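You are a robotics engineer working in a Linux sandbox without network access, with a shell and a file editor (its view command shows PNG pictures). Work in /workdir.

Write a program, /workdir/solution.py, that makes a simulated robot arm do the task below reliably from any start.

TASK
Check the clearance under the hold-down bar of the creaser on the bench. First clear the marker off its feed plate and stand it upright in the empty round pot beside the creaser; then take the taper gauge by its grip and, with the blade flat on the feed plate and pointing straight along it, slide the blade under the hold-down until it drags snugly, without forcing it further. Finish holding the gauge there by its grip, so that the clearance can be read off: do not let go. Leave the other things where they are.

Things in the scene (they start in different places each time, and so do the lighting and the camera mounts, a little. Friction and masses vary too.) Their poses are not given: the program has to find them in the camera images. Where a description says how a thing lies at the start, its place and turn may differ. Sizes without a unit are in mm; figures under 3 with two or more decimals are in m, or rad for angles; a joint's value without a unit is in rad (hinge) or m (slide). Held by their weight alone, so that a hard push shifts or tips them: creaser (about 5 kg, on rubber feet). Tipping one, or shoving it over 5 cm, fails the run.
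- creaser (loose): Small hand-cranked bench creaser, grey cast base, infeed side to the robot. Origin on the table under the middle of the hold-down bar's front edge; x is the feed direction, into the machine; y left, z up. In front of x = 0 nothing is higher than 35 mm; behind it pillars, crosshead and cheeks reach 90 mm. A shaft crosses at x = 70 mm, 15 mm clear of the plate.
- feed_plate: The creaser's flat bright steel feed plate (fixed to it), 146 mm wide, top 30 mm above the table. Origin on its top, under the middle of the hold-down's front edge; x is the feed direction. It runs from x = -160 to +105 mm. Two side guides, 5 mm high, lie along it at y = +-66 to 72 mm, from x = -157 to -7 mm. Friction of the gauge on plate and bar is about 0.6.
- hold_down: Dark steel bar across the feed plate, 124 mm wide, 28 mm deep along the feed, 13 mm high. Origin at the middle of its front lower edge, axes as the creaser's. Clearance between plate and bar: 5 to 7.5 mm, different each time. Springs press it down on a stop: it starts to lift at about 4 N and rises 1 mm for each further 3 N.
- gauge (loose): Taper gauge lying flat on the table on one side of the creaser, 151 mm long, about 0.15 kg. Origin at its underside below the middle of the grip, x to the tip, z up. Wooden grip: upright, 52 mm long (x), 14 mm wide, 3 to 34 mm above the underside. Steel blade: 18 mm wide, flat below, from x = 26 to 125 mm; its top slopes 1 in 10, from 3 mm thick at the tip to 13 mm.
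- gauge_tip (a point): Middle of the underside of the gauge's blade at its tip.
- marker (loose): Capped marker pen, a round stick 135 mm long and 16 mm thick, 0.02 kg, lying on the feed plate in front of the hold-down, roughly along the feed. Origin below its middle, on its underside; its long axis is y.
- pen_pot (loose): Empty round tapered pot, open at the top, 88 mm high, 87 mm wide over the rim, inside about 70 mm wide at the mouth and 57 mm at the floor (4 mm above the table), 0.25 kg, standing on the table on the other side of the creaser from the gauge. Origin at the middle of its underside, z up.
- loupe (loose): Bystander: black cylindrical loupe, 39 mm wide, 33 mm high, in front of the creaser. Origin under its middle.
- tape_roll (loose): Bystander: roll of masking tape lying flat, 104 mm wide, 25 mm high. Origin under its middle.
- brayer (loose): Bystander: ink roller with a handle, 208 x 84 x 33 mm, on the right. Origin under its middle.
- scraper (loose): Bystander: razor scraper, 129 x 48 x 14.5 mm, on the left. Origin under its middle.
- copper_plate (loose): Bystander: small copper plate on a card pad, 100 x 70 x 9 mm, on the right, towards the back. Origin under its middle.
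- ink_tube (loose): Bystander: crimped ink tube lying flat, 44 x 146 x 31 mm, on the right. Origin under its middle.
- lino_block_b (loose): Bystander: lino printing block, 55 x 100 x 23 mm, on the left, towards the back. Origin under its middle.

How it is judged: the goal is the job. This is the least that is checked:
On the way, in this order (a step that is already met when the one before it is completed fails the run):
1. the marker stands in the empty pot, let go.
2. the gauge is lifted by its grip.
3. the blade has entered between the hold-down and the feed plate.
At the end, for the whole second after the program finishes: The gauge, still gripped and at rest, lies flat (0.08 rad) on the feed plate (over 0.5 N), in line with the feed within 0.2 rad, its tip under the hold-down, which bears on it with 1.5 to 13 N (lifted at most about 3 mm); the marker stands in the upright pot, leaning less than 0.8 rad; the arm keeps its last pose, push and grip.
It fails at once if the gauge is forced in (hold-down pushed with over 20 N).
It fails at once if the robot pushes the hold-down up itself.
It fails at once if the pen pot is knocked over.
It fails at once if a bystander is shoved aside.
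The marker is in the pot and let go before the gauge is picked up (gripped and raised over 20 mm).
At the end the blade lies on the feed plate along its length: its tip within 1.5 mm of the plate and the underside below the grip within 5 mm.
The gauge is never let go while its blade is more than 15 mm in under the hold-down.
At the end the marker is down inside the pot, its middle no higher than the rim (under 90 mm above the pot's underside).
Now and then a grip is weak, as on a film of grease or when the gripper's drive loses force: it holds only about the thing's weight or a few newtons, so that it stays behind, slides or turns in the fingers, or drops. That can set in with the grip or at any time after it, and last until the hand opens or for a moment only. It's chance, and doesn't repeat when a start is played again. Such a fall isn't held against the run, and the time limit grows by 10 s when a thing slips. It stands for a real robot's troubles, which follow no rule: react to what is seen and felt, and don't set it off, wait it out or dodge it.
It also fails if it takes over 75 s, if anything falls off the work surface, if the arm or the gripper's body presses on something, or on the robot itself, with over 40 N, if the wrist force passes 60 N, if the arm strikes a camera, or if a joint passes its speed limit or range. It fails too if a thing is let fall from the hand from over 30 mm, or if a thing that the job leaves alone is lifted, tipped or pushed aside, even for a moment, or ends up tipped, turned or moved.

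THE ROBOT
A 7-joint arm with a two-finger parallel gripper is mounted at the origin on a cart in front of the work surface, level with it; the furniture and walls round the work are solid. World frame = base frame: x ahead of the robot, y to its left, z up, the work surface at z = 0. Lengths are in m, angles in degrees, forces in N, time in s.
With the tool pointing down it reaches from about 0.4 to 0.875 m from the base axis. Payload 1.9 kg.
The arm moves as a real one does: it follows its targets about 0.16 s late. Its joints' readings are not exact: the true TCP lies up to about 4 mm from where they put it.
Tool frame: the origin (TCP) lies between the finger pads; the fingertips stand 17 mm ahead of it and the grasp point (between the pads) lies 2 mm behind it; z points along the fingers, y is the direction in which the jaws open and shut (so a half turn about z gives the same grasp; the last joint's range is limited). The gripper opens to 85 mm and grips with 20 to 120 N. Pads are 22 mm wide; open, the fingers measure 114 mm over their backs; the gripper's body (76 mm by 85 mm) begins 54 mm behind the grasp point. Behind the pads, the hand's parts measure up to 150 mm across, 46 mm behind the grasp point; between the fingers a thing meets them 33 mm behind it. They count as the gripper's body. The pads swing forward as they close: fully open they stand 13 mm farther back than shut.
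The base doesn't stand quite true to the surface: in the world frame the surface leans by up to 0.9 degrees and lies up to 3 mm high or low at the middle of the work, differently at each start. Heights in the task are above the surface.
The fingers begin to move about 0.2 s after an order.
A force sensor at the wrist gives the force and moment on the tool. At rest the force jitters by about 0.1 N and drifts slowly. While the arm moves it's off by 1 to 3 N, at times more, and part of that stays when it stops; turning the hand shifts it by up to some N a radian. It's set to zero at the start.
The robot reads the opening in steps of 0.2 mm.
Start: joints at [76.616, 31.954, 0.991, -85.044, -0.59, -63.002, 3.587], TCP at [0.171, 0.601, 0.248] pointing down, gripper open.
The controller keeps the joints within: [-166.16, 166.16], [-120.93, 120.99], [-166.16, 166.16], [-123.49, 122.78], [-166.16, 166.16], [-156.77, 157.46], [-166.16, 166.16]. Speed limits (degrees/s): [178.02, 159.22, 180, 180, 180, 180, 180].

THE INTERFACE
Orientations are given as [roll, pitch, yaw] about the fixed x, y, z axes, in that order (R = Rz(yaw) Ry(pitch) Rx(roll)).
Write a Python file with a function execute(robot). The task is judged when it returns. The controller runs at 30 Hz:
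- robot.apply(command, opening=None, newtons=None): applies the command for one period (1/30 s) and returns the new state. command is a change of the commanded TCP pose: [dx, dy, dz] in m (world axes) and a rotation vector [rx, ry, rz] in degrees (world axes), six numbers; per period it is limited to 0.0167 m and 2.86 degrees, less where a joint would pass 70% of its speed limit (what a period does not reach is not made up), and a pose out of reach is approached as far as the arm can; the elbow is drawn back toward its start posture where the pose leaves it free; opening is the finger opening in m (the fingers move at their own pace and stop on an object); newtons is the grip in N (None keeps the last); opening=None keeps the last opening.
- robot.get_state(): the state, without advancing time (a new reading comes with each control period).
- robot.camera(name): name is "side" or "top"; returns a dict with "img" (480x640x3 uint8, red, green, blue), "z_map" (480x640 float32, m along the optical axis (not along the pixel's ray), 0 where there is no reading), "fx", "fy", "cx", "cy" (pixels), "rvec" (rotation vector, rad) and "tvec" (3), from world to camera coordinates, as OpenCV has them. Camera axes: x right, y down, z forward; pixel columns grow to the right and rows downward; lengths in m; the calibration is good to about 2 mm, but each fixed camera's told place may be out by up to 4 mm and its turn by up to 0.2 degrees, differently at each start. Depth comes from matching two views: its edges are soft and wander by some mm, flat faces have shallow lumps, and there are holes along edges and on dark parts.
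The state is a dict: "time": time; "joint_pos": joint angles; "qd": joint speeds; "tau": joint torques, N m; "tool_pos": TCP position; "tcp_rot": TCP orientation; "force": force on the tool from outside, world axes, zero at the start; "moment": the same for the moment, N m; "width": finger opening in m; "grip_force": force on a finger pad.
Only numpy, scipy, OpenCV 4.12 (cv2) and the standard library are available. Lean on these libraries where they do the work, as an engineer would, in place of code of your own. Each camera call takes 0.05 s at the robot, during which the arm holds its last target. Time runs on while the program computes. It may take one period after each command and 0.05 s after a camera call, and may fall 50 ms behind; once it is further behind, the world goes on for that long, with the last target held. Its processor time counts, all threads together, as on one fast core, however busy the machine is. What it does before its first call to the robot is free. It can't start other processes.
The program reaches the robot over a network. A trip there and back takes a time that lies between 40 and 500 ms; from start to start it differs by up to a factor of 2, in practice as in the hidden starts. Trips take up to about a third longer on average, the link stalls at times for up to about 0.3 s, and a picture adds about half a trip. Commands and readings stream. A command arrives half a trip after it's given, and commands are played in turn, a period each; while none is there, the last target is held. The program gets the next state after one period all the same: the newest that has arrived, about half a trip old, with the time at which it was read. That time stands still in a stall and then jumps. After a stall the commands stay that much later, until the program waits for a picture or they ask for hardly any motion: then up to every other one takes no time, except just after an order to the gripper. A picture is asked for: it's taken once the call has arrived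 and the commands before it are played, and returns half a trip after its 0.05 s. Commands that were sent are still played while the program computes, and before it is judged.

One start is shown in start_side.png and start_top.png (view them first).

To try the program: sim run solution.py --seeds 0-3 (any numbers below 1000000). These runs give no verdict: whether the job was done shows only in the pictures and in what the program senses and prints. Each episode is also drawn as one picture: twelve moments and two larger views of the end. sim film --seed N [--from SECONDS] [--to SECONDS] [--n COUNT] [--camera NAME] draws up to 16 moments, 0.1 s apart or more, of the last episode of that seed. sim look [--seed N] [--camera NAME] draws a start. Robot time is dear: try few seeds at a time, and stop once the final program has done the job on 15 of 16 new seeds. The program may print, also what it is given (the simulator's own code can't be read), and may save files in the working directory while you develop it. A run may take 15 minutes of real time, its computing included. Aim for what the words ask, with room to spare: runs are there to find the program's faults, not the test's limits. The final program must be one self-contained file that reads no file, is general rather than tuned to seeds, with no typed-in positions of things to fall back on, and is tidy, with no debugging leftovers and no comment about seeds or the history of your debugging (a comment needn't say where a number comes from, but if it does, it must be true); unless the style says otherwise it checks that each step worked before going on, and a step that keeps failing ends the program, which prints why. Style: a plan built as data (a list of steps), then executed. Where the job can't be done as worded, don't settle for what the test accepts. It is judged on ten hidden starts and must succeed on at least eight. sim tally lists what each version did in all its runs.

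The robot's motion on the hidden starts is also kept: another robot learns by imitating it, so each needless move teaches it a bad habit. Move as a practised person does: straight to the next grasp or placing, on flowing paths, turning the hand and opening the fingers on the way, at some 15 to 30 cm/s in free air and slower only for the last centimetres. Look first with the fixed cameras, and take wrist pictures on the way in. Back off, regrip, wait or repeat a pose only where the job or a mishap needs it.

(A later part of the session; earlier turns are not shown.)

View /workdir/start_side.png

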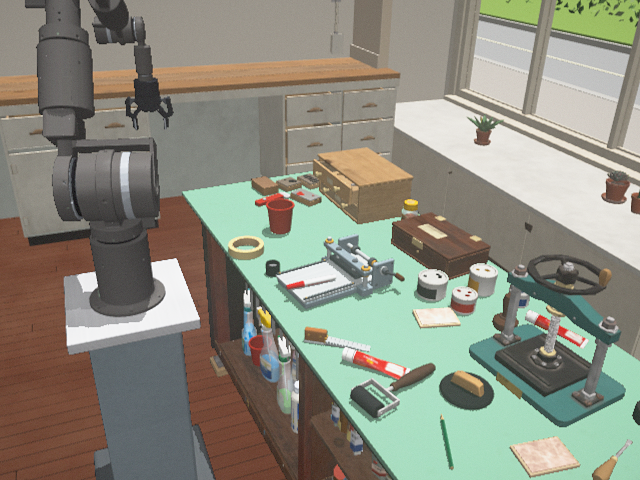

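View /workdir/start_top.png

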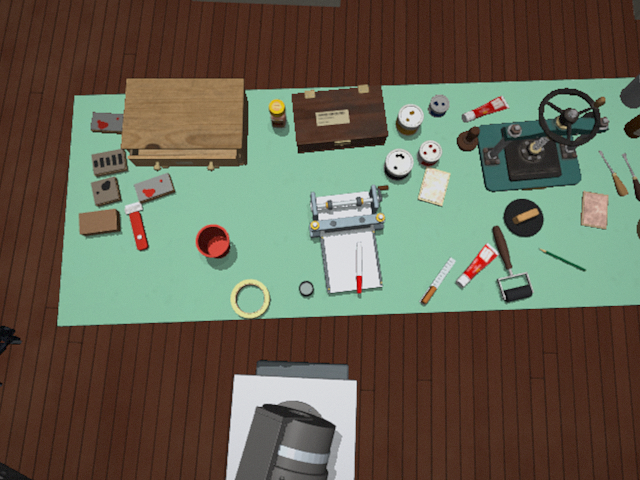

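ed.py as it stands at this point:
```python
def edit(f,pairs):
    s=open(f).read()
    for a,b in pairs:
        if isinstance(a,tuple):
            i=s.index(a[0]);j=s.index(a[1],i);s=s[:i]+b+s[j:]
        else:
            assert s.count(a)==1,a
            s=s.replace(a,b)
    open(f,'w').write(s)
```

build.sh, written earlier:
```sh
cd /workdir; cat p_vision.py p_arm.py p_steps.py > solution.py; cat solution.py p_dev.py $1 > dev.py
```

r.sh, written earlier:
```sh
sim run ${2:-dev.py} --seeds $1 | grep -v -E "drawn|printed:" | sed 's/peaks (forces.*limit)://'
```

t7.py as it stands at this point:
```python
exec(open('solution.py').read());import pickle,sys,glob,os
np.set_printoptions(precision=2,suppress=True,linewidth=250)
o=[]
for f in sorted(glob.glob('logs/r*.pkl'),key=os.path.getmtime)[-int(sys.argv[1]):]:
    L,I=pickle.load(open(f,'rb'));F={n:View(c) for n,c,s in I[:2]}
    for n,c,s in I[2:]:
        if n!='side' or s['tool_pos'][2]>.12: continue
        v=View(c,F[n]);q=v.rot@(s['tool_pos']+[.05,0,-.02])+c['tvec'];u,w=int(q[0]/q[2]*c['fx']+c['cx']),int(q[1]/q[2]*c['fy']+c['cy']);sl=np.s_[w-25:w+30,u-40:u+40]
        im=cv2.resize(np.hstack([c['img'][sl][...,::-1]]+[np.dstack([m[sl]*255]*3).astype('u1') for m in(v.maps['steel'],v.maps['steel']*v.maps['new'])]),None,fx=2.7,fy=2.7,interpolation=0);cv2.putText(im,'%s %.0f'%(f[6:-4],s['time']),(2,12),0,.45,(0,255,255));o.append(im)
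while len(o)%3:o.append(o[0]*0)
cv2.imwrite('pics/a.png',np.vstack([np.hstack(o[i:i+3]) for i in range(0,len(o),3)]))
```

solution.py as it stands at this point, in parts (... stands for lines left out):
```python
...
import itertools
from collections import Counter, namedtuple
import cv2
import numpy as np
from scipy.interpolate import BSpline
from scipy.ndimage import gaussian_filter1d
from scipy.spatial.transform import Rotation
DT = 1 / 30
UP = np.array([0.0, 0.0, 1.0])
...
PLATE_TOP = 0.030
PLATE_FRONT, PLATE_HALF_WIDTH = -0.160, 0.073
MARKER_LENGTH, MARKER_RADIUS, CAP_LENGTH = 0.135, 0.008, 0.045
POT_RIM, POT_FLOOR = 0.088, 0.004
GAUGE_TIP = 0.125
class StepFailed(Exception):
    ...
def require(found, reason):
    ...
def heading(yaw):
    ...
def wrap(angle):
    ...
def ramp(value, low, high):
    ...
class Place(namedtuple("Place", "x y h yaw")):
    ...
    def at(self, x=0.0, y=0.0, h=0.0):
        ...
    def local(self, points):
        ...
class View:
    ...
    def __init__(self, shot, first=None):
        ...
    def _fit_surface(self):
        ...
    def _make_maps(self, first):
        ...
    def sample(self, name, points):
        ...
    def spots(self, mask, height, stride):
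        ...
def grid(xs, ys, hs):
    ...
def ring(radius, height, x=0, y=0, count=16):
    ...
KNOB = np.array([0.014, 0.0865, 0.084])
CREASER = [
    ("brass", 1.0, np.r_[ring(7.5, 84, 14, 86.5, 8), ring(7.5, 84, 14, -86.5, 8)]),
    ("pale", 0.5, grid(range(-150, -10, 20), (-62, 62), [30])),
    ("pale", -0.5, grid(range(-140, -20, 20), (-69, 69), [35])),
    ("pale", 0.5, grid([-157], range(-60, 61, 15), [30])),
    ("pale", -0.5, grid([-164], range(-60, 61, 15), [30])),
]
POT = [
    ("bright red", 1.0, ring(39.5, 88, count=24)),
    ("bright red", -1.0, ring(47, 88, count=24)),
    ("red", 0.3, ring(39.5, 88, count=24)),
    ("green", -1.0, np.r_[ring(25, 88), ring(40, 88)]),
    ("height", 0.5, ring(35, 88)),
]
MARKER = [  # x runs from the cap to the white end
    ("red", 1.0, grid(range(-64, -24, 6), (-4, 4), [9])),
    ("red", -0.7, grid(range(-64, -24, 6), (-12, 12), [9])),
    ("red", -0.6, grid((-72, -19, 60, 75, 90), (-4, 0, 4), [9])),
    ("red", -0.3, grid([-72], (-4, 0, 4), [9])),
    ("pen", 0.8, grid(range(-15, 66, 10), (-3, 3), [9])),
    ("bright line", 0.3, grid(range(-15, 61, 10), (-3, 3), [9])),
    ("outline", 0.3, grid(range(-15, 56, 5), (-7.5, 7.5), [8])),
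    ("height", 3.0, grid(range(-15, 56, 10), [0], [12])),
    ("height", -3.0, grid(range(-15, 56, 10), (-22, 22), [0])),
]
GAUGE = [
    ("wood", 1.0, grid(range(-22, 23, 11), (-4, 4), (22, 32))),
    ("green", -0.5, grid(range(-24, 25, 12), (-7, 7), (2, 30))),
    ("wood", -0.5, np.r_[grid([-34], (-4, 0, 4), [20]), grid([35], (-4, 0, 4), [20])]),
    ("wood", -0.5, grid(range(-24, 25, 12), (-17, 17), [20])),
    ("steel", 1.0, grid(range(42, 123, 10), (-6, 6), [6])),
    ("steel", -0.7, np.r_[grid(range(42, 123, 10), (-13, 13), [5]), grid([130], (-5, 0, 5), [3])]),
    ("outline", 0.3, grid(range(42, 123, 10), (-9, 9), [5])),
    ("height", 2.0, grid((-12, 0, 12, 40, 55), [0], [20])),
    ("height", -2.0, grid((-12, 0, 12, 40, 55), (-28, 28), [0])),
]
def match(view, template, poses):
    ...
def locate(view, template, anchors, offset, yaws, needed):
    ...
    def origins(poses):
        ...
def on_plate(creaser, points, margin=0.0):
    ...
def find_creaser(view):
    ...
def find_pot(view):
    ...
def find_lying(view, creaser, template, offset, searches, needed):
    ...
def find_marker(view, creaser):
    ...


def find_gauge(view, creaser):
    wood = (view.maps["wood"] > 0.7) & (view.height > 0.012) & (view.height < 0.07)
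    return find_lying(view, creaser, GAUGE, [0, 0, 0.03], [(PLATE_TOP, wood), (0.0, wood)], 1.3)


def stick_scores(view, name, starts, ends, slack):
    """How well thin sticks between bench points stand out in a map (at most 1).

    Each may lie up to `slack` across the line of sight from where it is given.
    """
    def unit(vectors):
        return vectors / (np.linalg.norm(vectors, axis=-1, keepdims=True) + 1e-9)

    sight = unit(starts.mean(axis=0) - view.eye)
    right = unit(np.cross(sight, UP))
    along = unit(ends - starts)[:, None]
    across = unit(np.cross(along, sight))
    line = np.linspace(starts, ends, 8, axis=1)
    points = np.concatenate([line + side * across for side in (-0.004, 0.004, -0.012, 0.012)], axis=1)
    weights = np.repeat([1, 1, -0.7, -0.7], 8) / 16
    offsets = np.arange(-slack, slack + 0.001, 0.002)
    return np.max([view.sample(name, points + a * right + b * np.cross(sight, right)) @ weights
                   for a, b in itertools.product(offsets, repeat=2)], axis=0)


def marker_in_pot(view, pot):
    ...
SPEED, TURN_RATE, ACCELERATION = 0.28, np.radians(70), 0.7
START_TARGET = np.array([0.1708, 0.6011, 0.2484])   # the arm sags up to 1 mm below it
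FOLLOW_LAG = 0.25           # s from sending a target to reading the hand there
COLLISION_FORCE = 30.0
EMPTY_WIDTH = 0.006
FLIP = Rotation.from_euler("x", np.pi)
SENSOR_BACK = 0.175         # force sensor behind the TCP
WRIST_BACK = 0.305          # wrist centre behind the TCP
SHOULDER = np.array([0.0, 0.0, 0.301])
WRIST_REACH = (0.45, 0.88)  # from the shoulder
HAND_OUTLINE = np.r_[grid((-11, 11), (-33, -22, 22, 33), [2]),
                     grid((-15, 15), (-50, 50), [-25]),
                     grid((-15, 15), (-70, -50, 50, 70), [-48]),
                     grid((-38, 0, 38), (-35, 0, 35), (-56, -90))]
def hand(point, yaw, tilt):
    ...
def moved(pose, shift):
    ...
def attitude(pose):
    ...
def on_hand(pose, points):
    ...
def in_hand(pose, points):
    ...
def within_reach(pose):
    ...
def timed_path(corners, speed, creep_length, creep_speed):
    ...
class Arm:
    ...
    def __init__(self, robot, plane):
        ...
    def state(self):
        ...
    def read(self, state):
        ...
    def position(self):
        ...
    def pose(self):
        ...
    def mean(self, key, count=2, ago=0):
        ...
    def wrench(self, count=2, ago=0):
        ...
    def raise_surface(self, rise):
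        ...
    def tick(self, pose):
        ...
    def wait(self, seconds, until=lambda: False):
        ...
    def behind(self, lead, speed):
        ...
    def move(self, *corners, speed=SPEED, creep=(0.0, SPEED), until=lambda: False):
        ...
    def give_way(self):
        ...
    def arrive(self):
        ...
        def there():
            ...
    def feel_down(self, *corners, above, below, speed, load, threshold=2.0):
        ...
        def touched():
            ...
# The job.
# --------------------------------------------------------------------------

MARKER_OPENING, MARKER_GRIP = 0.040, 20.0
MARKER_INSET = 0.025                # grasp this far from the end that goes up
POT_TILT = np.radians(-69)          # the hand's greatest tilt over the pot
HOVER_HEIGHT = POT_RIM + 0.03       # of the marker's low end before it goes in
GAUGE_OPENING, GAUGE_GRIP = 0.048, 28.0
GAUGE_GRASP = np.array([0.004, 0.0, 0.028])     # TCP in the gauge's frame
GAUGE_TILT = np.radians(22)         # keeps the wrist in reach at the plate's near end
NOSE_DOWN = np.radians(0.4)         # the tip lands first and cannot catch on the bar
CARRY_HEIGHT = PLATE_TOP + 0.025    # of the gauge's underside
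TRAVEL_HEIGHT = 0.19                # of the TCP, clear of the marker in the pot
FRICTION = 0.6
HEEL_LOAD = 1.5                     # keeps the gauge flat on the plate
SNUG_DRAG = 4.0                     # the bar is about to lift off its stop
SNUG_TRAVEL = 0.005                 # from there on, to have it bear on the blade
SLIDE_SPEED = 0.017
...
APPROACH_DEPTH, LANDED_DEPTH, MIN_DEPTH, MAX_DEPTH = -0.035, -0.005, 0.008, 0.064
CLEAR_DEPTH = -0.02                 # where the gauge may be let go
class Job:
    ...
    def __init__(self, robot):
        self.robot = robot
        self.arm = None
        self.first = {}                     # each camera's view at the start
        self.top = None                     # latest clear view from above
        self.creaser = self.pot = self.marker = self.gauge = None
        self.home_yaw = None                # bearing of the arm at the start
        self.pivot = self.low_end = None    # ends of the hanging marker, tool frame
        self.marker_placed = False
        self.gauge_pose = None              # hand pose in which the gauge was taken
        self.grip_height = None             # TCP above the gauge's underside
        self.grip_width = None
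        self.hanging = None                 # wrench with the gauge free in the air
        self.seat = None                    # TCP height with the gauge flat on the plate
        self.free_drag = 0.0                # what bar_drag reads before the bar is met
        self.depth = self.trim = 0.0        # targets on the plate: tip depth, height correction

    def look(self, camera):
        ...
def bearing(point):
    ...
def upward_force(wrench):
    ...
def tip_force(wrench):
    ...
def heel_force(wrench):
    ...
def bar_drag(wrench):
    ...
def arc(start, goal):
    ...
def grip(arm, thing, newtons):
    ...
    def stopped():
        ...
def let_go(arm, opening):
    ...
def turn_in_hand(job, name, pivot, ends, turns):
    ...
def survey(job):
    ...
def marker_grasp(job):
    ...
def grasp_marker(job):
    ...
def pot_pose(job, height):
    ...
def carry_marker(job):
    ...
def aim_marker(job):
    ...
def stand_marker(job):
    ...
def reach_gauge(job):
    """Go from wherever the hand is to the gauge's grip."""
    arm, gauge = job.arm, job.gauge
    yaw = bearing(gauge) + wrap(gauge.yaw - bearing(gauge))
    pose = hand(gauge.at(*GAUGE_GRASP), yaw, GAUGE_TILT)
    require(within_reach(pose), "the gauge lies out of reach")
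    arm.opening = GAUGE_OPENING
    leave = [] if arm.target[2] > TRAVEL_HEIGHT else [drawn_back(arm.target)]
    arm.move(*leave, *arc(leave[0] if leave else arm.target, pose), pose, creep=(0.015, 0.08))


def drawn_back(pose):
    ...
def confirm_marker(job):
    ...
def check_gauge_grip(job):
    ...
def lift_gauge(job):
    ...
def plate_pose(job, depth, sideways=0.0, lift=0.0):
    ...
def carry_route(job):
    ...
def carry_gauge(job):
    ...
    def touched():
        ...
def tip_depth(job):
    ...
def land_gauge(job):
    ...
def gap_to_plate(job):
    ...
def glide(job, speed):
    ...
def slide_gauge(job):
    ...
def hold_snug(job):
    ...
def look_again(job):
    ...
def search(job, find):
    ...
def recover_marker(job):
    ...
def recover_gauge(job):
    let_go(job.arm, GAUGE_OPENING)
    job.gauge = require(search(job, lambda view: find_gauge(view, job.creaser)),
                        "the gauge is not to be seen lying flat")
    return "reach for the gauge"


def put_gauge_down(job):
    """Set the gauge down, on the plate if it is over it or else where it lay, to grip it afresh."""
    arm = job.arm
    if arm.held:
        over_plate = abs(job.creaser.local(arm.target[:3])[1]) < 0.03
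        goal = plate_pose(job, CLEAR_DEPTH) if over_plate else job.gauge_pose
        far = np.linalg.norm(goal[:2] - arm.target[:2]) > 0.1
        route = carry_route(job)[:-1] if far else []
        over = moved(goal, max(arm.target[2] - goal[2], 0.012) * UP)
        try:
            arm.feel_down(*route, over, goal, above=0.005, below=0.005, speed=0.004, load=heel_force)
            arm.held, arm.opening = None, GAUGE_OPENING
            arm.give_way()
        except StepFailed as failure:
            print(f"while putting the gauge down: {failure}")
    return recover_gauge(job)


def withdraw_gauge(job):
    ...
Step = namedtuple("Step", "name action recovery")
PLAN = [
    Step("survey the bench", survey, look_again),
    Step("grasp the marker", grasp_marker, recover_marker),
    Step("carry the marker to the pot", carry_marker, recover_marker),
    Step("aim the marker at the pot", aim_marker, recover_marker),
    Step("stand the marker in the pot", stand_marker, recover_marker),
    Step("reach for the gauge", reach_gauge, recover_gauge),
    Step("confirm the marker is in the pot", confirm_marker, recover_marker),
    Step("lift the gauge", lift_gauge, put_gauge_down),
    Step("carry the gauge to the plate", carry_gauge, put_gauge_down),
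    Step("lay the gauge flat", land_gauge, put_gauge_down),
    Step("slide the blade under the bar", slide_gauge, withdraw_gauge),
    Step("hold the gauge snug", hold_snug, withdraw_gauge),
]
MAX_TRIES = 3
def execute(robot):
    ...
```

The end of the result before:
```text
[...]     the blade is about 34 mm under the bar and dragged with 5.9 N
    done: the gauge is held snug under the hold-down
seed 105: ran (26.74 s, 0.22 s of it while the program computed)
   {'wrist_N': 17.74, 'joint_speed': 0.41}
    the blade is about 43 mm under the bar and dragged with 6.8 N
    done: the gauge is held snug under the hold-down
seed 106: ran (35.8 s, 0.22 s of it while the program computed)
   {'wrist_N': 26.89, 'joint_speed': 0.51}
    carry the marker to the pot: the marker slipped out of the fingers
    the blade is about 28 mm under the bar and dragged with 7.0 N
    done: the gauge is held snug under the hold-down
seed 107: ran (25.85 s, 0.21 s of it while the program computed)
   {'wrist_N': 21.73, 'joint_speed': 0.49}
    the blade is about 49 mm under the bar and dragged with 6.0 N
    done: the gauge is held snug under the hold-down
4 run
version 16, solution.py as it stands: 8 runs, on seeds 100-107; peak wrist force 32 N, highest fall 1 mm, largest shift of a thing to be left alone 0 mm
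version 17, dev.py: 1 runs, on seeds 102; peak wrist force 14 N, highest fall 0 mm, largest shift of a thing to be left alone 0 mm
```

```bash
cd /workdir && sh r.sh 108-111 solution.py; sim tally | tail -2
```

```text
seed 108: ran (25.65 s, 0.29 s of it while the program computed)
   {'wrist_N': 20.61, 'joint_speed': 0.4}
    the blade is about 40 mm under the bar and dragged with 7.6 N
    done: the gauge is held snug under the hold-down
seed 109: stopped at 14.70 s: the force at the wrist passed 60 N (14.7 s, 0.22 s of it while the program computed)
   {'wrist_N': 60.1, 'joint_speed': 0.47}
seed 110: ran (24.82 s, 0.24 s of it while the program computed)
   {'wrist_N': 20.0, 'joint_speed': 0.49}
    the blade is about 44 mm under the bar and dragged with 7.8 N
    done: the gauge is held snug under the hold-down
seed 111: ran (24.89 s, 0.22 s of it while the program computed)
   {'wrist_N': 25.18, 'joint_speed': 0.46}
    the blade is about 37 mm under the bar and dragged with 6.8 N
    done: the gauge is held snug under the hold-down
4 run
version 16, solution.py as it stands: 12 runs, on seeds 100-111; peak wrist force 60 N, highest fall 1 mm, largest shift of a thing to be left alone 1 mm
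version 17, dev.py: 1 runs, on seeds 102; peak wrist force 14 N, highest fall 0 mm, largest shift of a thing to be left alone 0 mm
```

```bash
cd /workdir && sim film --seed 109 --from 11.5 --to 14.7 --n 12 --camera side; ls -t pics | head -6
```

```text
picture: /workdir/pics/part_1_109.png
part_1_109.png
film_58_111.png
film_58_110.png
film_58_109.png
film_58_108.png
film_54_107.png
```

View /workdir/pics/film_58_109.png

View /workdir/pics/part_1_109.png

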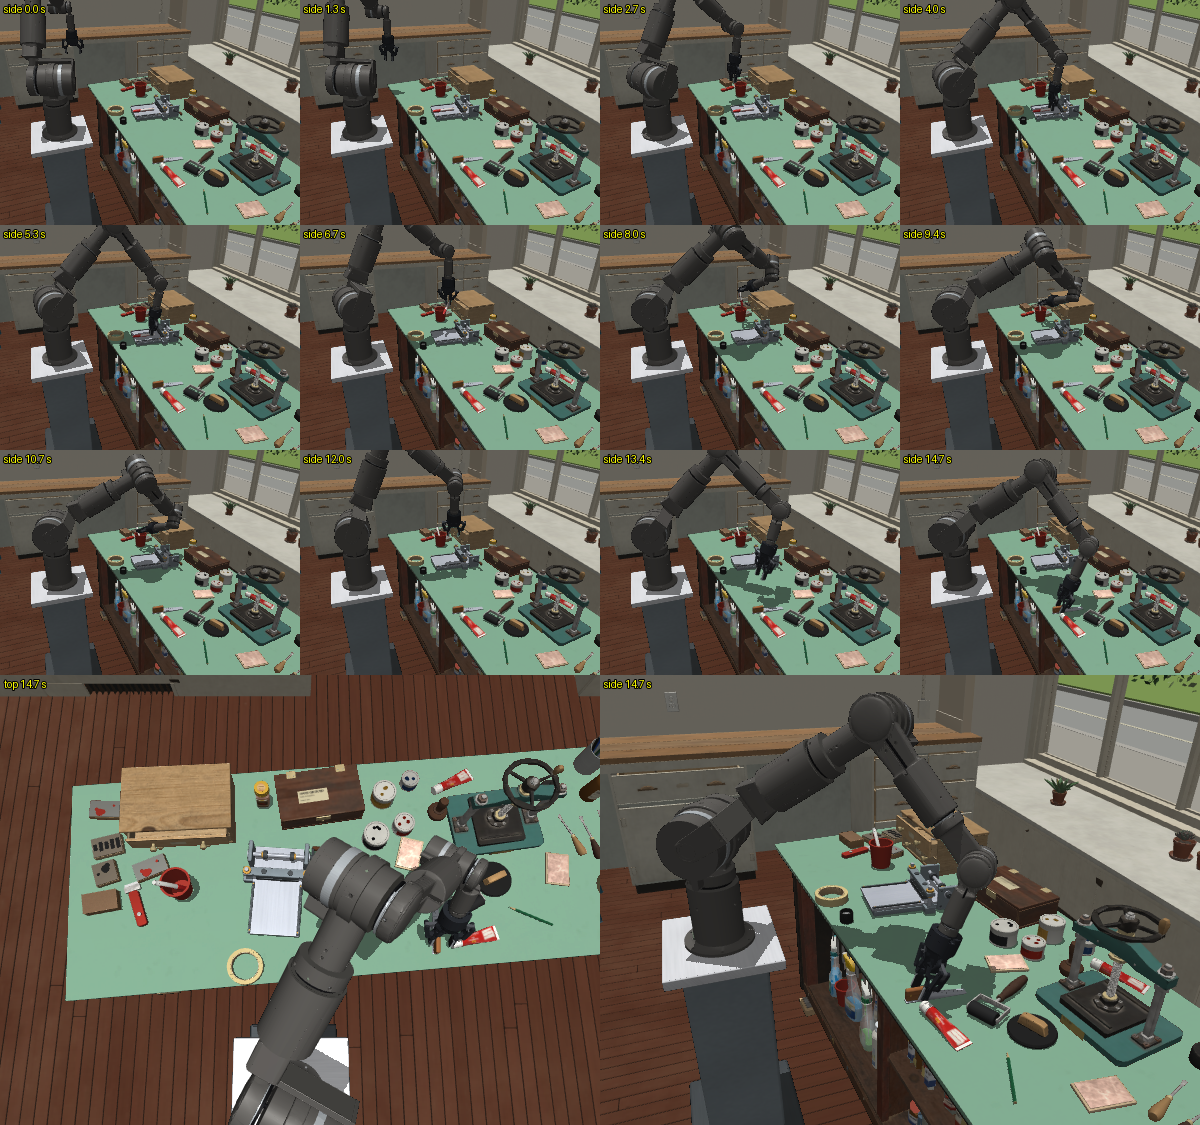

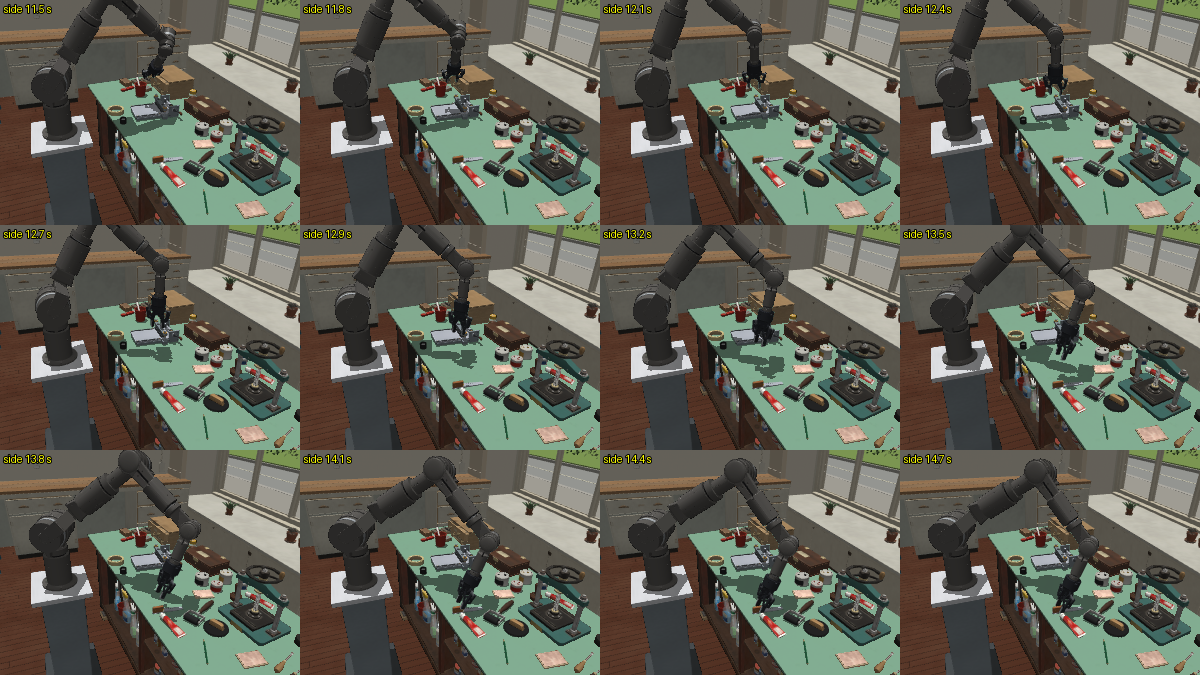

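```bash
cd /workdir && ls; ls *.pkl data* snaps* 2>/dev/null | head -50; sim --help; sim look --help
```

```bash
cd /workdir && cat t5.py sweep.py; cat snap*.py grab*.py 2>/dev/null
```

```text
build.sh
cap.py
data
dev.py
ed.py
f1.py
f2.py
fit.py
jt.py
kin.py
logs
m2.py
mg.py
model.py
o.txt
o1.txt
o2.txt
ortho.py
p_arm.py
p_dev.py
p_steps.py
p_vision.py
pics
plot.py
px.py
r.sh
shots.py
solution.py
solution_prev.py
start_side.png
start_top.png
sweep.py
t3.py
t4.py
t5.py
t6.py
t7.py
t8.py
tab.py
tp.py
tp2.py
tv.py
viz.py
data:
c0.pkl
c1.pkl
c2.pkl
c3.pkl
c4.pkl
c5.pkl
c6.pkl
c7.pkl
usage: sim [-h] {run,look,film,tally} ...

positional arguments:
  {run,look,film,tally}

options:
  -h, --help            show this help message and exit
usage: sim look [-h] [--seed SEED] [--camera CAMERA]

options:
  -h, --help       show this help message and exit
  --seed SEED
  --camera CAMERA
```

```text
exec(open('solution.py').read());import pickle,sys
np.set_printoptions(precision=1,suppress=True,linewidth=200)
_m=match
for i in range(8):
    d=pickle.load(open('data/c%d.pkl'%i,'rb'));c=d['top',0];ref=None
    for name,k in (('full',1),('shade',.45),('stripes',None),('bright',1.25)):
        g=np.ones((480,640,1))*k if k else (.45+.55*((np.indices((480,640)).sum(0)//37)%2))[...,None]
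        v=View(dict(c,img=np.clip(c['img']*g,0,255).astype('u1')));cr=find_creaser(v);r=[cr,find_pot(v),find_marker(v,cr),find_gauge(v,cr)]
        ref=ref or r
        print(i,name,*['%.2f/%.1fmm/%.1f'%(match(v,T,np.array([x]))[0],np.hypot(x.x-y.x,x.y-y.y)*1e3,0 if T is POT else np.degrees(x.yaw-y.yaw)) if x else 'NONE' for x,y,T in zip(r,ref,(CREASER,POT,MARKER,GAUGE))],sep='  ')
exec(open('solution.py').read());import model as M,types,sys
np.set_printoptions(precision=2,suppress=True,linewidth=200)
class Fake:
    def __init__(s): s.q=M.Q0.copy();s.p,s.R,_=M.fk(s.q);s.t=0;s.log=[];s.w=.085
    def get_state(s):
        p,R,_=M.fk(s.q);return dict(time=s.t,tool_pos=p,tcp_rot=Rotation.from_matrix(R).as_euler('xyz',degrees=True),force=np.zeros(3),moment=np.zeros(3),width=s.w,grip_force=40.)
    def apply(s,c,o=None,n=None):
        s.p=s.p+c[:3];s.R=Rotation.from_rotvec(np.radians(c[3:])).as_matrix()@s.R;q=M.step(s.q,s.p,s.R);s.log.append((q,abs(q-s.q)*30/M.VM,s.p,s.R,s.ph,c));s.q=q;s.t+=DT;s.w=max(o or 0,.013);return s.get_state()
def fd(self,*c,reach,speed,load,threshold=2): self.move(*c[:-1],moved(c[-1],reach*UP),c[-1]);self.wait(.7);return True
Arm.feel_down=fd;turn_in_hand=lambda *a:0.
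rng=np.random.default_rng(int(sys.argv[1]));U=rng.uniform;res=[]
for i in range(25):
    r=Fake();j=Job(r);c=j.creaser=Place(U(.5,.66),U(-.13,.08),0,U(-.21,.21));sg=rng.choice([-1,1])
    while 1:
        j.pot=Place(U(.39,.6),sg*U(.19,.44),0,0);j.gauge=Place(U(.34,.56),-sg*U(.2,.4),0,U(-.6,.6))
        if abs(c.local(j.pot.at())[1])>.15 and abs(c.local(j.gauge.at(.125))[1])>.14 and abs(c.local(j.gauge.at())[1])>.17 and np.hypot(*j.gauge[:2])>.43 and np.hypot(*j.pot[:2])>.44: break
    j.marker=Place(*c.at(-.095,U(-.025,.025),.03),c.yaw+U(-.25,.25));j.first={'side':types.SimpleNamespace(eye=np.array([-.05,-1.39,.82]))};j.top=types.SimpleNamespace(sample=lambda n,p:np.zeros(p.shape[:2]))
    j.arm=Arm(r,[0,0,0])
    for f in(grasp_marker,carry_marker,stand_marker,reach_gauge,lift_gauge,carry_gauge): r.ph=f.__name__;f(j)
    Q=np.degrees([l[0] for l in r.log]);V=np.array([l[1] for l in r.log]);cc=cp=tipx=9;
    for q,v,p,R,ph,_ in r.log:
        o=p+np.r_[HAND_OUTLINE,grid((-45,45),(-45,45),(-150,-300))]@R.T;l=c.local(o);d=np.linalg.norm(np.maximum(np.abs(l-[.06,0,0])-[.06,.105,.09],0),axis=1).min()
        if ph!='grasp_marker' and (ph!='carry_marker' or p[2]>.08): cc=min(cc,d)
        if ph=='reach_gauge' and np.hypot(*(p[:2]-j.pot[:2]))>.07 or ph=='grasp_marker': cp=min(cp,np.hypot(np.maximum(np.linalg.norm(o[:,:2]-j.pot[:2],axis=1)-.045,0),np.maximum(o[:,2]-(.14 if ph=='reach_gauge' else .088),0)).min())
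        if ph=='carry_gauge':
            t=c.local(p+R@attitude(hand([0,0,0],0,GAUGE_TILT)).inv().apply([.121,0,-.028]));tipx=min(tipx,np.linalg.norm(np.maximum([-t[0],abs(t[1])-.105],0)))
    k=Q[:,3].argmin();C=np.array([l[5] for l in r.log])
    res.append((Q[:,3].min(),Q[:,5].max(),abs(Q[:,6]).max(),V.max(),cc*1e3,cp*1e3,tipx*1e3,np.linalg.norm(C[:,3:],axis=1).max()));print(np.array(res[-1]),r.log[k][4],np.array(c)[[0,1,3]],np.array(j.pot[:2]),np.array(j.gauge)[[0,1,3]])
print(np.min(res,0),np.max(res,0))
```

```bash
cd /workdir && cat cap.py ortho.py; cat > cap2.py <<'E'
import pickle,time
def execute(robot):
    d={('top',0):robot.camera('top'),('side',0):robot.camera('side')}
    k='%d'%(time.time()*1000%1e7);print('id',k)
    pickle.dump(d,open('/workdir/data/s%s.pkl'%k,'wb'))
E
sim run cap2.py --seeds 109 | grep -v drawn
```

```text
import numpy as np, time, os, pickle
def execute(robot):
    s=robot.get_state(); print(s)
    d={'s':s}
    for k in range(3):
        for n in ('top','side'):
            d[n,k]=robot.camera(n); print(n,robot.get_state()['time'])
    i=len(os.listdir('/workdir/data'))
    pickle.dump(d,open('/workdir/data/c%d.pkl'%i,'wb'))
    print({k:v for k,v in d['top',0].items() if k not in('img','z_map')})
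    print({k:v for k,v in d['side',0].items() if k not in('img','z_map')})
from viz import *
def ortho(c,w,h,x0,x1,y0,y1,res=.0005):
    X,Y=np.meshgrid(np.arange(x1,x0,-res),np.arange(y1,y0,-res),indexing='ij');Z=w[0]*X+w[1]*Y+w[2]+h
    R=cv2.Rodrigues(np.array(c['rvec']))[0];P=np.dstack([X,Y,Z])@R.T+c['tvec']
    return cv2.remap(c['img'],(P[...,0]/P[...,2]*c['fx']+c['cx']).astype('f4'),(P[...,1]/P[...,2]*c['fy']+c['cy']).astype('f4'),cv2.INTER_CUBIC)[...,::-1]
if __name__=='__main__':
  rows=[]
  for i in (1,5):
    d=load(i)
    for n in('top','side'):
        c=d[n,0];rows.append(ortho(c,plane(c)[0],.03,.4,.8,-.45,.45,.0008))
  cv2.imwrite('pics/a.png',np.vstack(rows))
seed 109: ran (1.54 s)
  peaks (forces smoothed over 0.04 s; joint_speed as a share of its limit): {'wrist_N': 0.02, 'joint_speed': 0.0}
  printed:
    id 3755759
1 run
```

```bash
cd /workdir && cat > t9.py <<'E'
exec(open('solution.py').read());import pickle,glob,os
np.set_printoptions(precision=3,suppress=True,linewidth=220)
shots=[pickle.load(open(f,'rb'))['top',0] for f in sorted(glob.glob('data/s*.pkl'))+sorted(glob.glob('data/c*.pkl'))]
for f in sorted(glob.glob('logs/r*.pkl'),key=os.path.getmtime):
    try: shots.append([i for i in pickle.load(open(f,'rb'))[1] if i[0]=='top'][0][1])
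    except Exception as e: pass
seen=[];out=[];U=[]
for c in shots:
    v=View(c);cr=find_creaser(v);g=find_gauge(v,cr)
    if any(np.hypot(g.x-s.x,g.y-s.y)<.003 for s in seen): continue
    seen.append(g);U.append(c);print(len(seen)-1,np.array(g))
    X,Y=np.meshgrid(np.arange(.14,-.09,-.001),np.arange(.1,-.1,-.001),indexing='ij')
    P=g.at()+X[...,None]*heading(g.yaw)+Y[...,None]*heading(g.yaw+np.pi/2)+.015*UP
    v.maps['img']=c['img'];v.maps['h']=v.height
    im=v.sample('img',P)[...,::-1].copy();h=cv2.applyColorMap(np.clip(v.sample('h',P)*6000,0,255).astype('u1'),cv2.COLORMAP_JET)
    for a in(im,h):
        for s in(-1,1): cv2.rectangle(a,(100+s*24,140-15),(100+s*39,140+13),(255,255,255),1)
    cv2.putText(im,str(len(seen)-1),(2,14),0,.5,(0,0,0))
    out.append(np.hstack([im,h]))
pickle.dump(U,open('data/tops.pk','wb'))
while len(out)%4: out.append(out[0]*0)
cv2.imwrite('pics/a.png',np.vstack([np.hstack(out[i:i+4]) for i in range(0,len(out),4)]))
E
python3 t9.py
```

View /workdir/pics/a.png

```text
0 [ 0.405 -0.426  0.    -0.056]
1 [ 0.463 -0.326  0.    -0.565]
2 [ 0.442 -0.293  0.    -0.223]
3 [ 0.379  0.235  0.    -0.195]
4 [ 0.409 -0.262  0.    -0.384]
5 [ 0.417 -0.285  0.    -0.482]
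6 [ 0.47  -0.254  0.    -0.391]
7 [ 0.448 -0.328  0.     0.496]
8 [ 0.537  0.234  0.    -0.412]
9 [ 0.432 -0.322  0.    -0.139]
10 [ 0.365 -0.245  0.    -0.188]
11 [ 0.38  -0.3    0.    -0.433]
12 [0.421 0.387 0.    0.44 ]
13 [ 0.544  0.293  0.    -0.377]
14 [ 0.388  0.225  0.    -0.265]
15 [0.404 0.219 0.    0.517]
16 [0.344 0.369 0.    0.461]
17 [0.402 0.324 0.    0.112]
18 [0.511 0.217 0.    0.223]
19 [ 0.468  0.287  0.    -0.447]
20 [0.528 0.236 0.    0.014]
21 [ 0.483 -0.313  0.     0.035]
22 [ 0.477 -0.246  0.     0.112]
23 [ 0.53   0.329  0.    -0.3  ]
```

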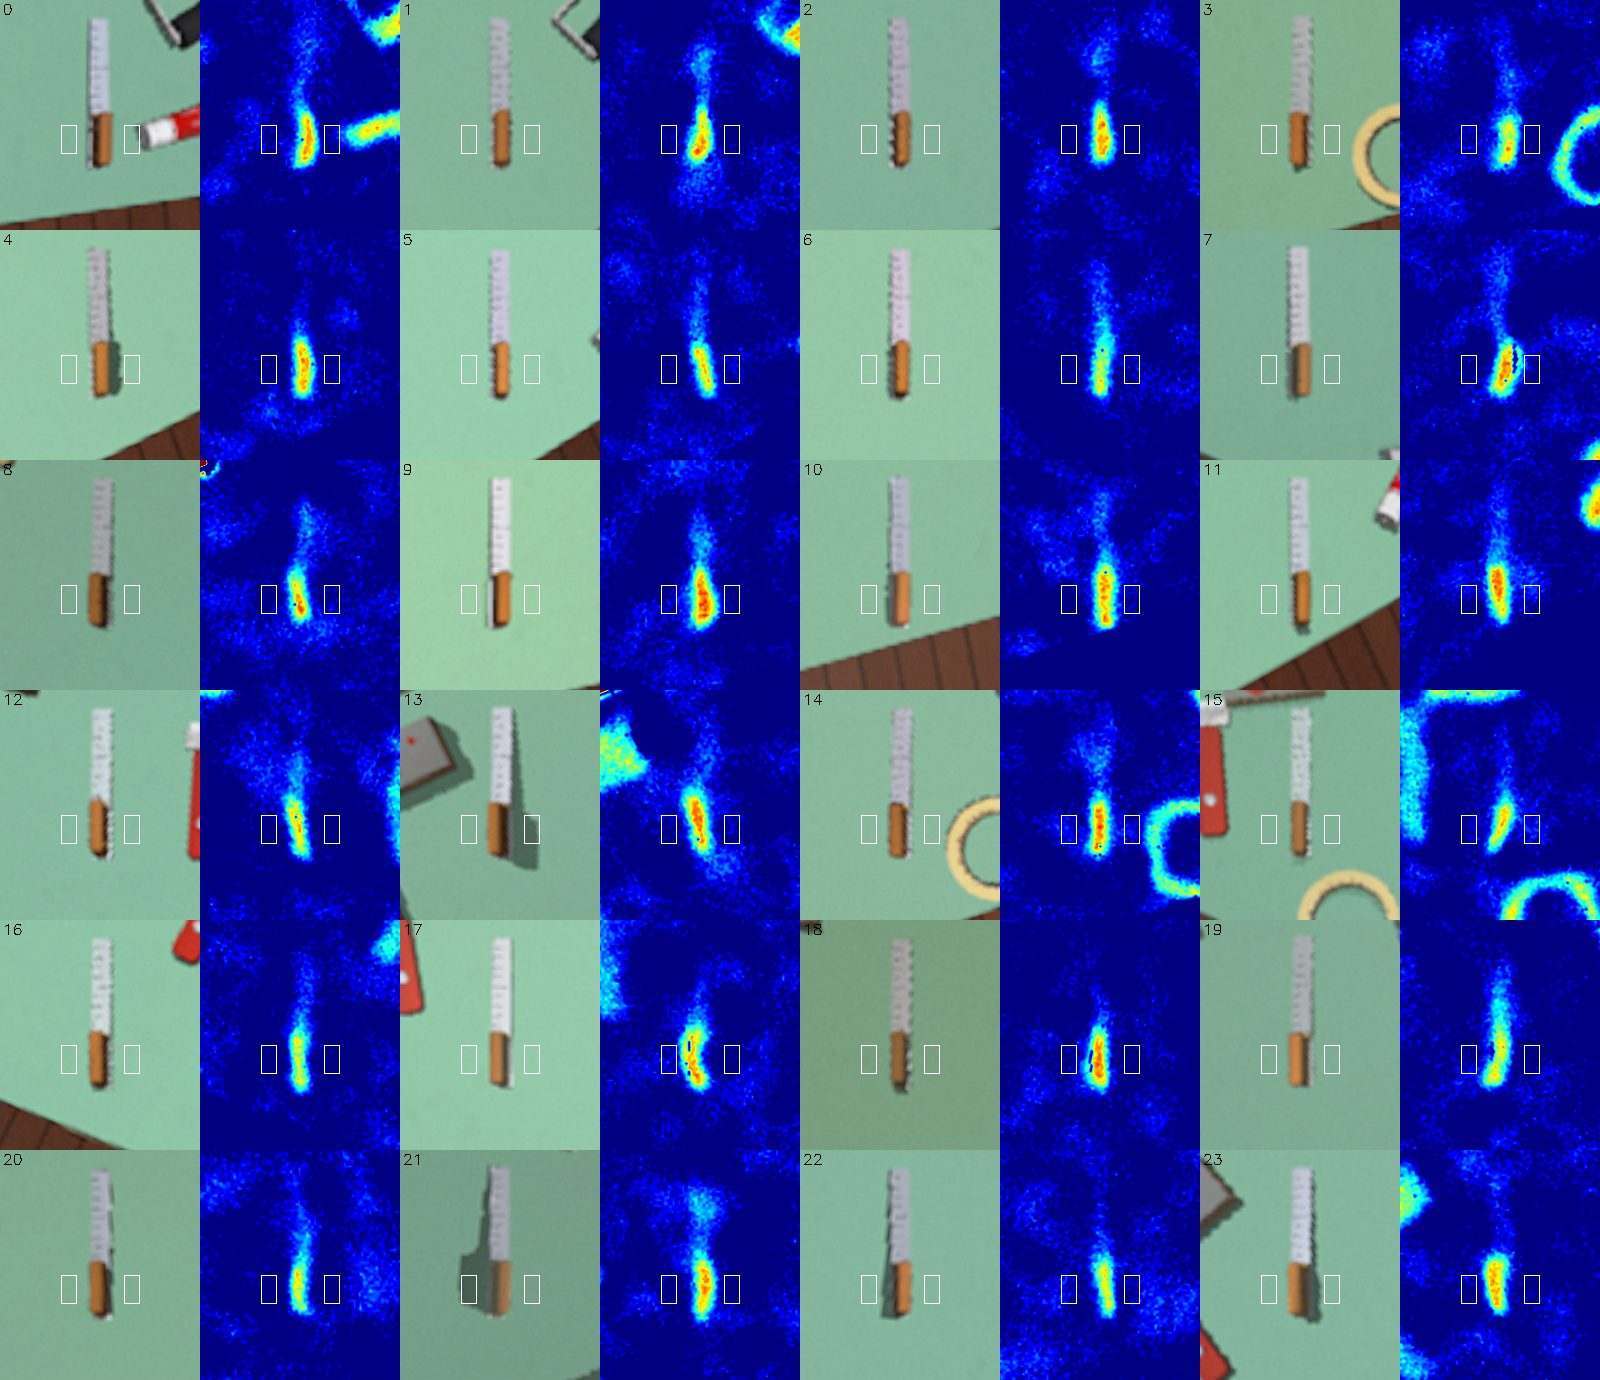

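```bash
cd /workdir && sh r.sh 109; L=$(ls -t logs | head -1 | tr -dc 0-9); python3 - $L <<'E'
import pickle,sys,numpy as np
np.set_printoptions(suppress=True,linewidth=200)
try:
  L,I=pickle.load(open('logs/r%s.pkl'%sys.argv[1],'rb'))
  for c,o,s in L:
    if 13.3<s['time']<16: print('%.2f'%s['time'],np.round((c+L[0][2]['tool_pos'])*1e3,1),np.round(s['tool_pos']*1e3,1),np.round(s['force'],1),np.round(s['moment'],2),round(s['width']*1e3,1))
except Exception as e: print(e)
E
```

```text
seed 109: stopped at 14.68 s: the force at the wrist passed 60 N (14.68 s, 0.14 s of it while the program computed)
   {'wrist_N': 60.11, 'joint_speed': 0.47}
    [ 0.589  0.035  0.    -0.063] [0.572 0.321 0.    1.662] [ 0.494  0.029  0.03  -0.063] [ 0.405 -0.426  0.    -0.056]
    rise 1.5 w 12.7
    log 3856477 | survey 0.0, grasp_marker 0.4, carry_marker 5.3, aim_marker 8.2, stand_marker 8.5, reach_gauge 10.4, confirm_marker 14.3, lift_gauge 14.5
1 run
13.31 [ 422.4 -385.2  149.9] [ 444.5 -327.5  171.5] [0.7 0.6 2.3] [ 0.05 -0.16 -0.  ] 48.1
13.34 [ 419.7 -393.2  146.2] [ 441.8 -336.1  169.2] [-0.2 -0.2  1.4] [ 0.06 -0.17  0.  ] 48.1
13.38 [ 417.2 -400.8  142.2] [ 439.1 -344.7  166.7] [ 1.5 -0.5 -0.9] [ 0.07 -0.19 -0.01] 48.1
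13.41 [ 415.  -407.6  137.9] [ 436.3 -353.4  164.2] [-0.6 -0.6 -2.4] [ 0.04 -0.19 -0.  ] 48.1
13.44 [ 413.  -413.5  133.4] [ 433.4 -362.2  161.5] [-0.3 -1.1 -0.4] [ 0.04 -0.2  -0.01] 48.1
13.47 [ 411.5 -418.3  128.8] [ 430.4 -371.   158.7] [-2.9 -0.8  0.6] [ 0.04 -0.2  -0.01] 48.1
13.51 [ 410.2 -422.   124.2] [ 427.2 -379.8  155.6] [-0.6 -1.4  0. ] [ 0.03 -0.2   0.  ] 48.1
13.54 [ 409.4 -424.5  119.6] [ 424.  -388.3  152.3] [-0.5 -0.7 -0.6] [ 0.01 -0.21  0.02] 48.1
13.57 [ 408.9 -426.   114.9] [ 420.9 -396.4  148.7] [ 0.6 -0.8 -0.3] [-0.03 -0.19  0.01] 48.1
13.61 [ 408.8 -426.5  110. ] [ 418.2 -403.4  144.6] [ 0.4  1.  -0.4] [-0.04 -0.19  0.01] 48.1
13.64 [ 408.8 -426.5  104.7] [ 416.  -409.3  140.1] [ 0.6  0.5 -0.5] [-0.05 -0.2   0.02] 48.1
13.68 [ 408.8 -426.5   98.7] [ 414.3 -414.1  135.4] [ 0.2 -0.5 -1.1] [-0.04 -0.2   0.01] 48.1
13.71 [ 408.8 -426.5   92. ] [ 412.8 -417.9  130.5] [ 0.9 -1.2  1.1] [-0.07 -0.24  0.03] 48.1
13.74 [ 408.8 -426.5   84.8] [ 411.3 -420.4  125.6] [ 1.4 -2.   0.5] [-0.06 -0.23  0.03] 48.1
13.78 [ 408.8 -426.5   77.7] [ 410.  -421.6  120.4] [-0.5 -0.2  0.5] [-0.   -0.18  0.  ] 48.1
13.81 [ 408.8 -426.5   71.1] [ 409.7 -422.7  114.7] [-1.8 -1.   0.6] [ 0.03 -0.17 -0.  ] 48.1
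13.84 [ 408.8 -426.5   65.3] [ 410.4 -424.   108.7] [-0.6 -1.   1.1] [-0.01 -0.22  0.01] 48.1
13.88 [ 408.8 -426.5   60.2] [ 411.5 -425.1  102.6] [ 0.5 -1.3  0.9] [ 0.   -0.22 -0.  ] 48.1
13.91 [ 408.8 -426.5   55.9] [ 412.8 -426.1   96.3] [ 1.3 -0.2  0. ] [ 0.01 -0.23 -0.  ] 48.1
13.94 [ 408.8 -426.5   52.3] [ 414.  -427.    89.9] [-0.2  1.2 -0.2] [-0.   -0.24 -0.  ] 48.1
13.97 [ 408.8 -426.5   52.3] [ 414.7 -427.6   83.4] [1.6 0.6 1. ] [-0.02 -0.28  0.01] 48.1
14.01 [ 408.8 -426.5   52.3] [ 414.6 -427.7   76.9] [ 0.7 -0.1 -0.9] [-0.01 -0.27 -0.  ] 48.1
14.04 [ 408.8 -426.5   52.3] [ 413.8 -427.3   70.7] [ 0.   0.4 -1.9] [-0.01 -0.27 -0.01] 48.1
14.07 [ 408.8 -426.5   49.3] [ 412.7 -426.8   65.2] [-0.6  1.6 -1.2] [ 0.01 -0.26 -0.02] 48.1
14.11 [ 408.8 -426.5   46.6] [ 411.7 -426.3   60.9] [ 0.7  1.  -1. ] [ 0.01 -0.26 -0.01] 48.1
14.14 [ 408.8 -426.5   43.9] [ 410.9 -426.    57.8] [ 0.1  0.9 -0.6] [ 0.03 -0.26 -0.01] 48.1
14.18 [ 408.8 -426.5   41.3] [ 410.4 -426.    55.6] [-0.1  0.4 -0.6] [ 0.02 -0.24 -0.01] 48.1
14.21 [ 408.8 -426.5   39. ] [ 410.2 -426.2   53.9] [-0.3  0.  -0.1] [ 0.02 -0.24 -0.01] 48.1
14.24 [ 408.8 -426.5   37.2] [ 410.3 -426.5   52.3] [0.3 0.2 0.2] [ 0.   -0.23  0.  ] 48.1
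14.28 [ 408.8 -426.5   36. ] [ 410.3 -426.7   50.6] [-0.6 -0.1 -0.1] [-0.   -0.23 -0.01] 48.1
14.31 [ 408.8 -426.5   35.5] [ 410.3 -426.9   48.6] [-0.7 -0.2  0.3] [-0.   -0.23  0.01] 48.1
14.34 [ 408.8 -426.5   35.3] [ 410.3 -426.9   46.4] [-0.  -0.5  0.6] [ 0.   -0.24 -0.  ] 48.1
14.50 [ 408.8 -426.5   35.3] [ 409.7 -427.3   41.4] [ 4.9  9.8 45.2] [ 0.09  1.85 -0.47] 48.1
14.53 [ 408.8 -426.5   35.3] [ 409.8 -427.3   41.3] [ 4.4 11.  47.9] [ 0.17  2.09 -0.56] 48.1
14.57 [ 408.8 -426.5   35.3] [ 409.8 -427.4   41.2] [ 4.  11.9 49.9] [ 0.26  2.24 -0.63] 48.1
14.60 [ 408.8 -426.5   39.3] [ 409.9 -427.4   41.2] [ 4.  12.9 51.9] [ 0.37  2.4  -0.71] 48.1
14.63 [ 408.8 -426.5   39.3] [ 409.9 -427.5   41.1] [ 3.7 14.3 55. ] [ 0.51  2.67 -0.8 ] 48.1
```

```bash
cd /workdir && python3 - <<'E'
from ed import edit
edit('p_vision.py',[('''def stick_scores(''','''def room_beside(view, place):
    """Distance from the axis of a thing lying flat to the nearest neighbour beside its origin.

    Colour gives the neighbour's edge; the height a little farther out tells it from a flat surface.
    """
    distances = np.arange(0.030, 0.061, 0.002)
    edge, beyond = (np.array([[place.at(x, side * (y + out), 0.02)
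                               for x in np.arange(-0.02, 0.03, 0.005) for side in (-1, 1)]
                              for y in distances]) for out in (0.0, 0.012))
    taken = (view.sample("green", edge) < 0.3) & (view.sample("obstacle", beyond) > place.h + 0.009)
    return distances[taken.any(axis=1)].min(initial=np.inf)


def stick_scores(''')])
edit('p_steps.py',[
("GAUGE_OPENING, GAUGE_GRIP = 0.048, 28.0\n","GAUGE_OPENINGS, GAUGE_GRIP = (0.031, 0.048), 28.0\nGRIP_HALF_WIDTH, FINGER_THICKNESS = 0.007, 0.013\n"),
("        self.gauge_pose = None   ","        self.gauge_opening = GAUGE_OPENINGS[1]\n        self.gauge_pose = None   "),
("    arm.opening = GAUGE_OPENING\n","""    # A finger that passes between the grip and a neighbour keeps equally clear of both.
    room = room_beside(job.top, gauge)
    arm.opening = job.gauge_opening = np.clip(room + GRIP_HALF_WIDTH - FINGER_THICKNESS, *GAUGE_OPENINGS)
"""),
("let_go(job.arm, GAUGE_OPENING)","let_go(job.arm, job.gauge_opening)"),
("None, GAUGE_OPENING\n","None, job.gauge_opening\n"),
])
E
sh build.sh; grep -n "GAUGE_OPENING" solution.py f?.py; awk 'length>110' solution.py
cat > t10.py <<'E'
exec(open('solution.py').read());import pickle,time
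out=[]
for i,c in enumerate(pickle.load(open('data/tops.pk','rb'))):
    v=View(c);cr=find_creaser(v);g=find_gauge(v,cr);t=time.time();r=room_beside(v,g);t=time.time()-t
    print(i,r,room_beside(v,Place(*cr.at(-.145,0,.03),cr.yaw)),'%.3f'%t)
    X,Y=np.meshgrid(np.arange(-.09,-.28,-.001),np.arange(.12,-.12,-.001),indexing='ij')
    P=cr.at()+X[...,None]*heading(cr.yaw)+Y[...,None]*heading(cr.yaw+np.pi/2)+.03*UP
    v.maps['img']=c['img'];im=v.sample('img',P)[...,::-1].copy()
    cv2.rectangle(im,(111,0),(129,96),(0,0,255),1);cv2.putText(im,str(i),(2,14),0,.5,(0,0,255));out.append(im)
cv2.imwrite('pics/a.png',np.vstack([np.hstack(out[i:i+6]) for i in range(0,24,6)]))
E
python3 t10.py
```

View /workdir/pics/a.png

```text
solution.py:533:GAUGE_OPENINGS, GAUGE_GRIP = (0.031, 0.048), 28.0
solution.py:563:        self.gauge_opening = GAUGE_OPENINGS[1]
solution.py:778:    arm.opening = job.gauge_opening = np.clip(room + GRIP_HALF_WIDTH - FINGER_THICKNESS, *GAUGE_OPENINGS)
0 0.038000000000000006 inf 0.007
1 inf inf 0.008
2 inf inf 0.008
3 0.05400000000000002 inf 0.008
4 inf inf 0.007
5 inf inf 0.010
6 inf inf 0.008
7 inf inf 0.010
8 inf inf 0.008
9 inf inf 0.006
10 inf inf 0.011
11 inf inf 0.010
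12 inf inf 0.009
13 inf inf 0.009
14 0.048000000000000015 inf 0.008
15 inf inf 0.008
16 inf inf 0.007
17 inf inf 0.007
18 inf inf 0.010
19 inf 0.05000000000000002 0.010
20 inf inf 0.010
21 inf 0.03 0.008
22 inf inf 0.006
23 inf inf 0.008
```

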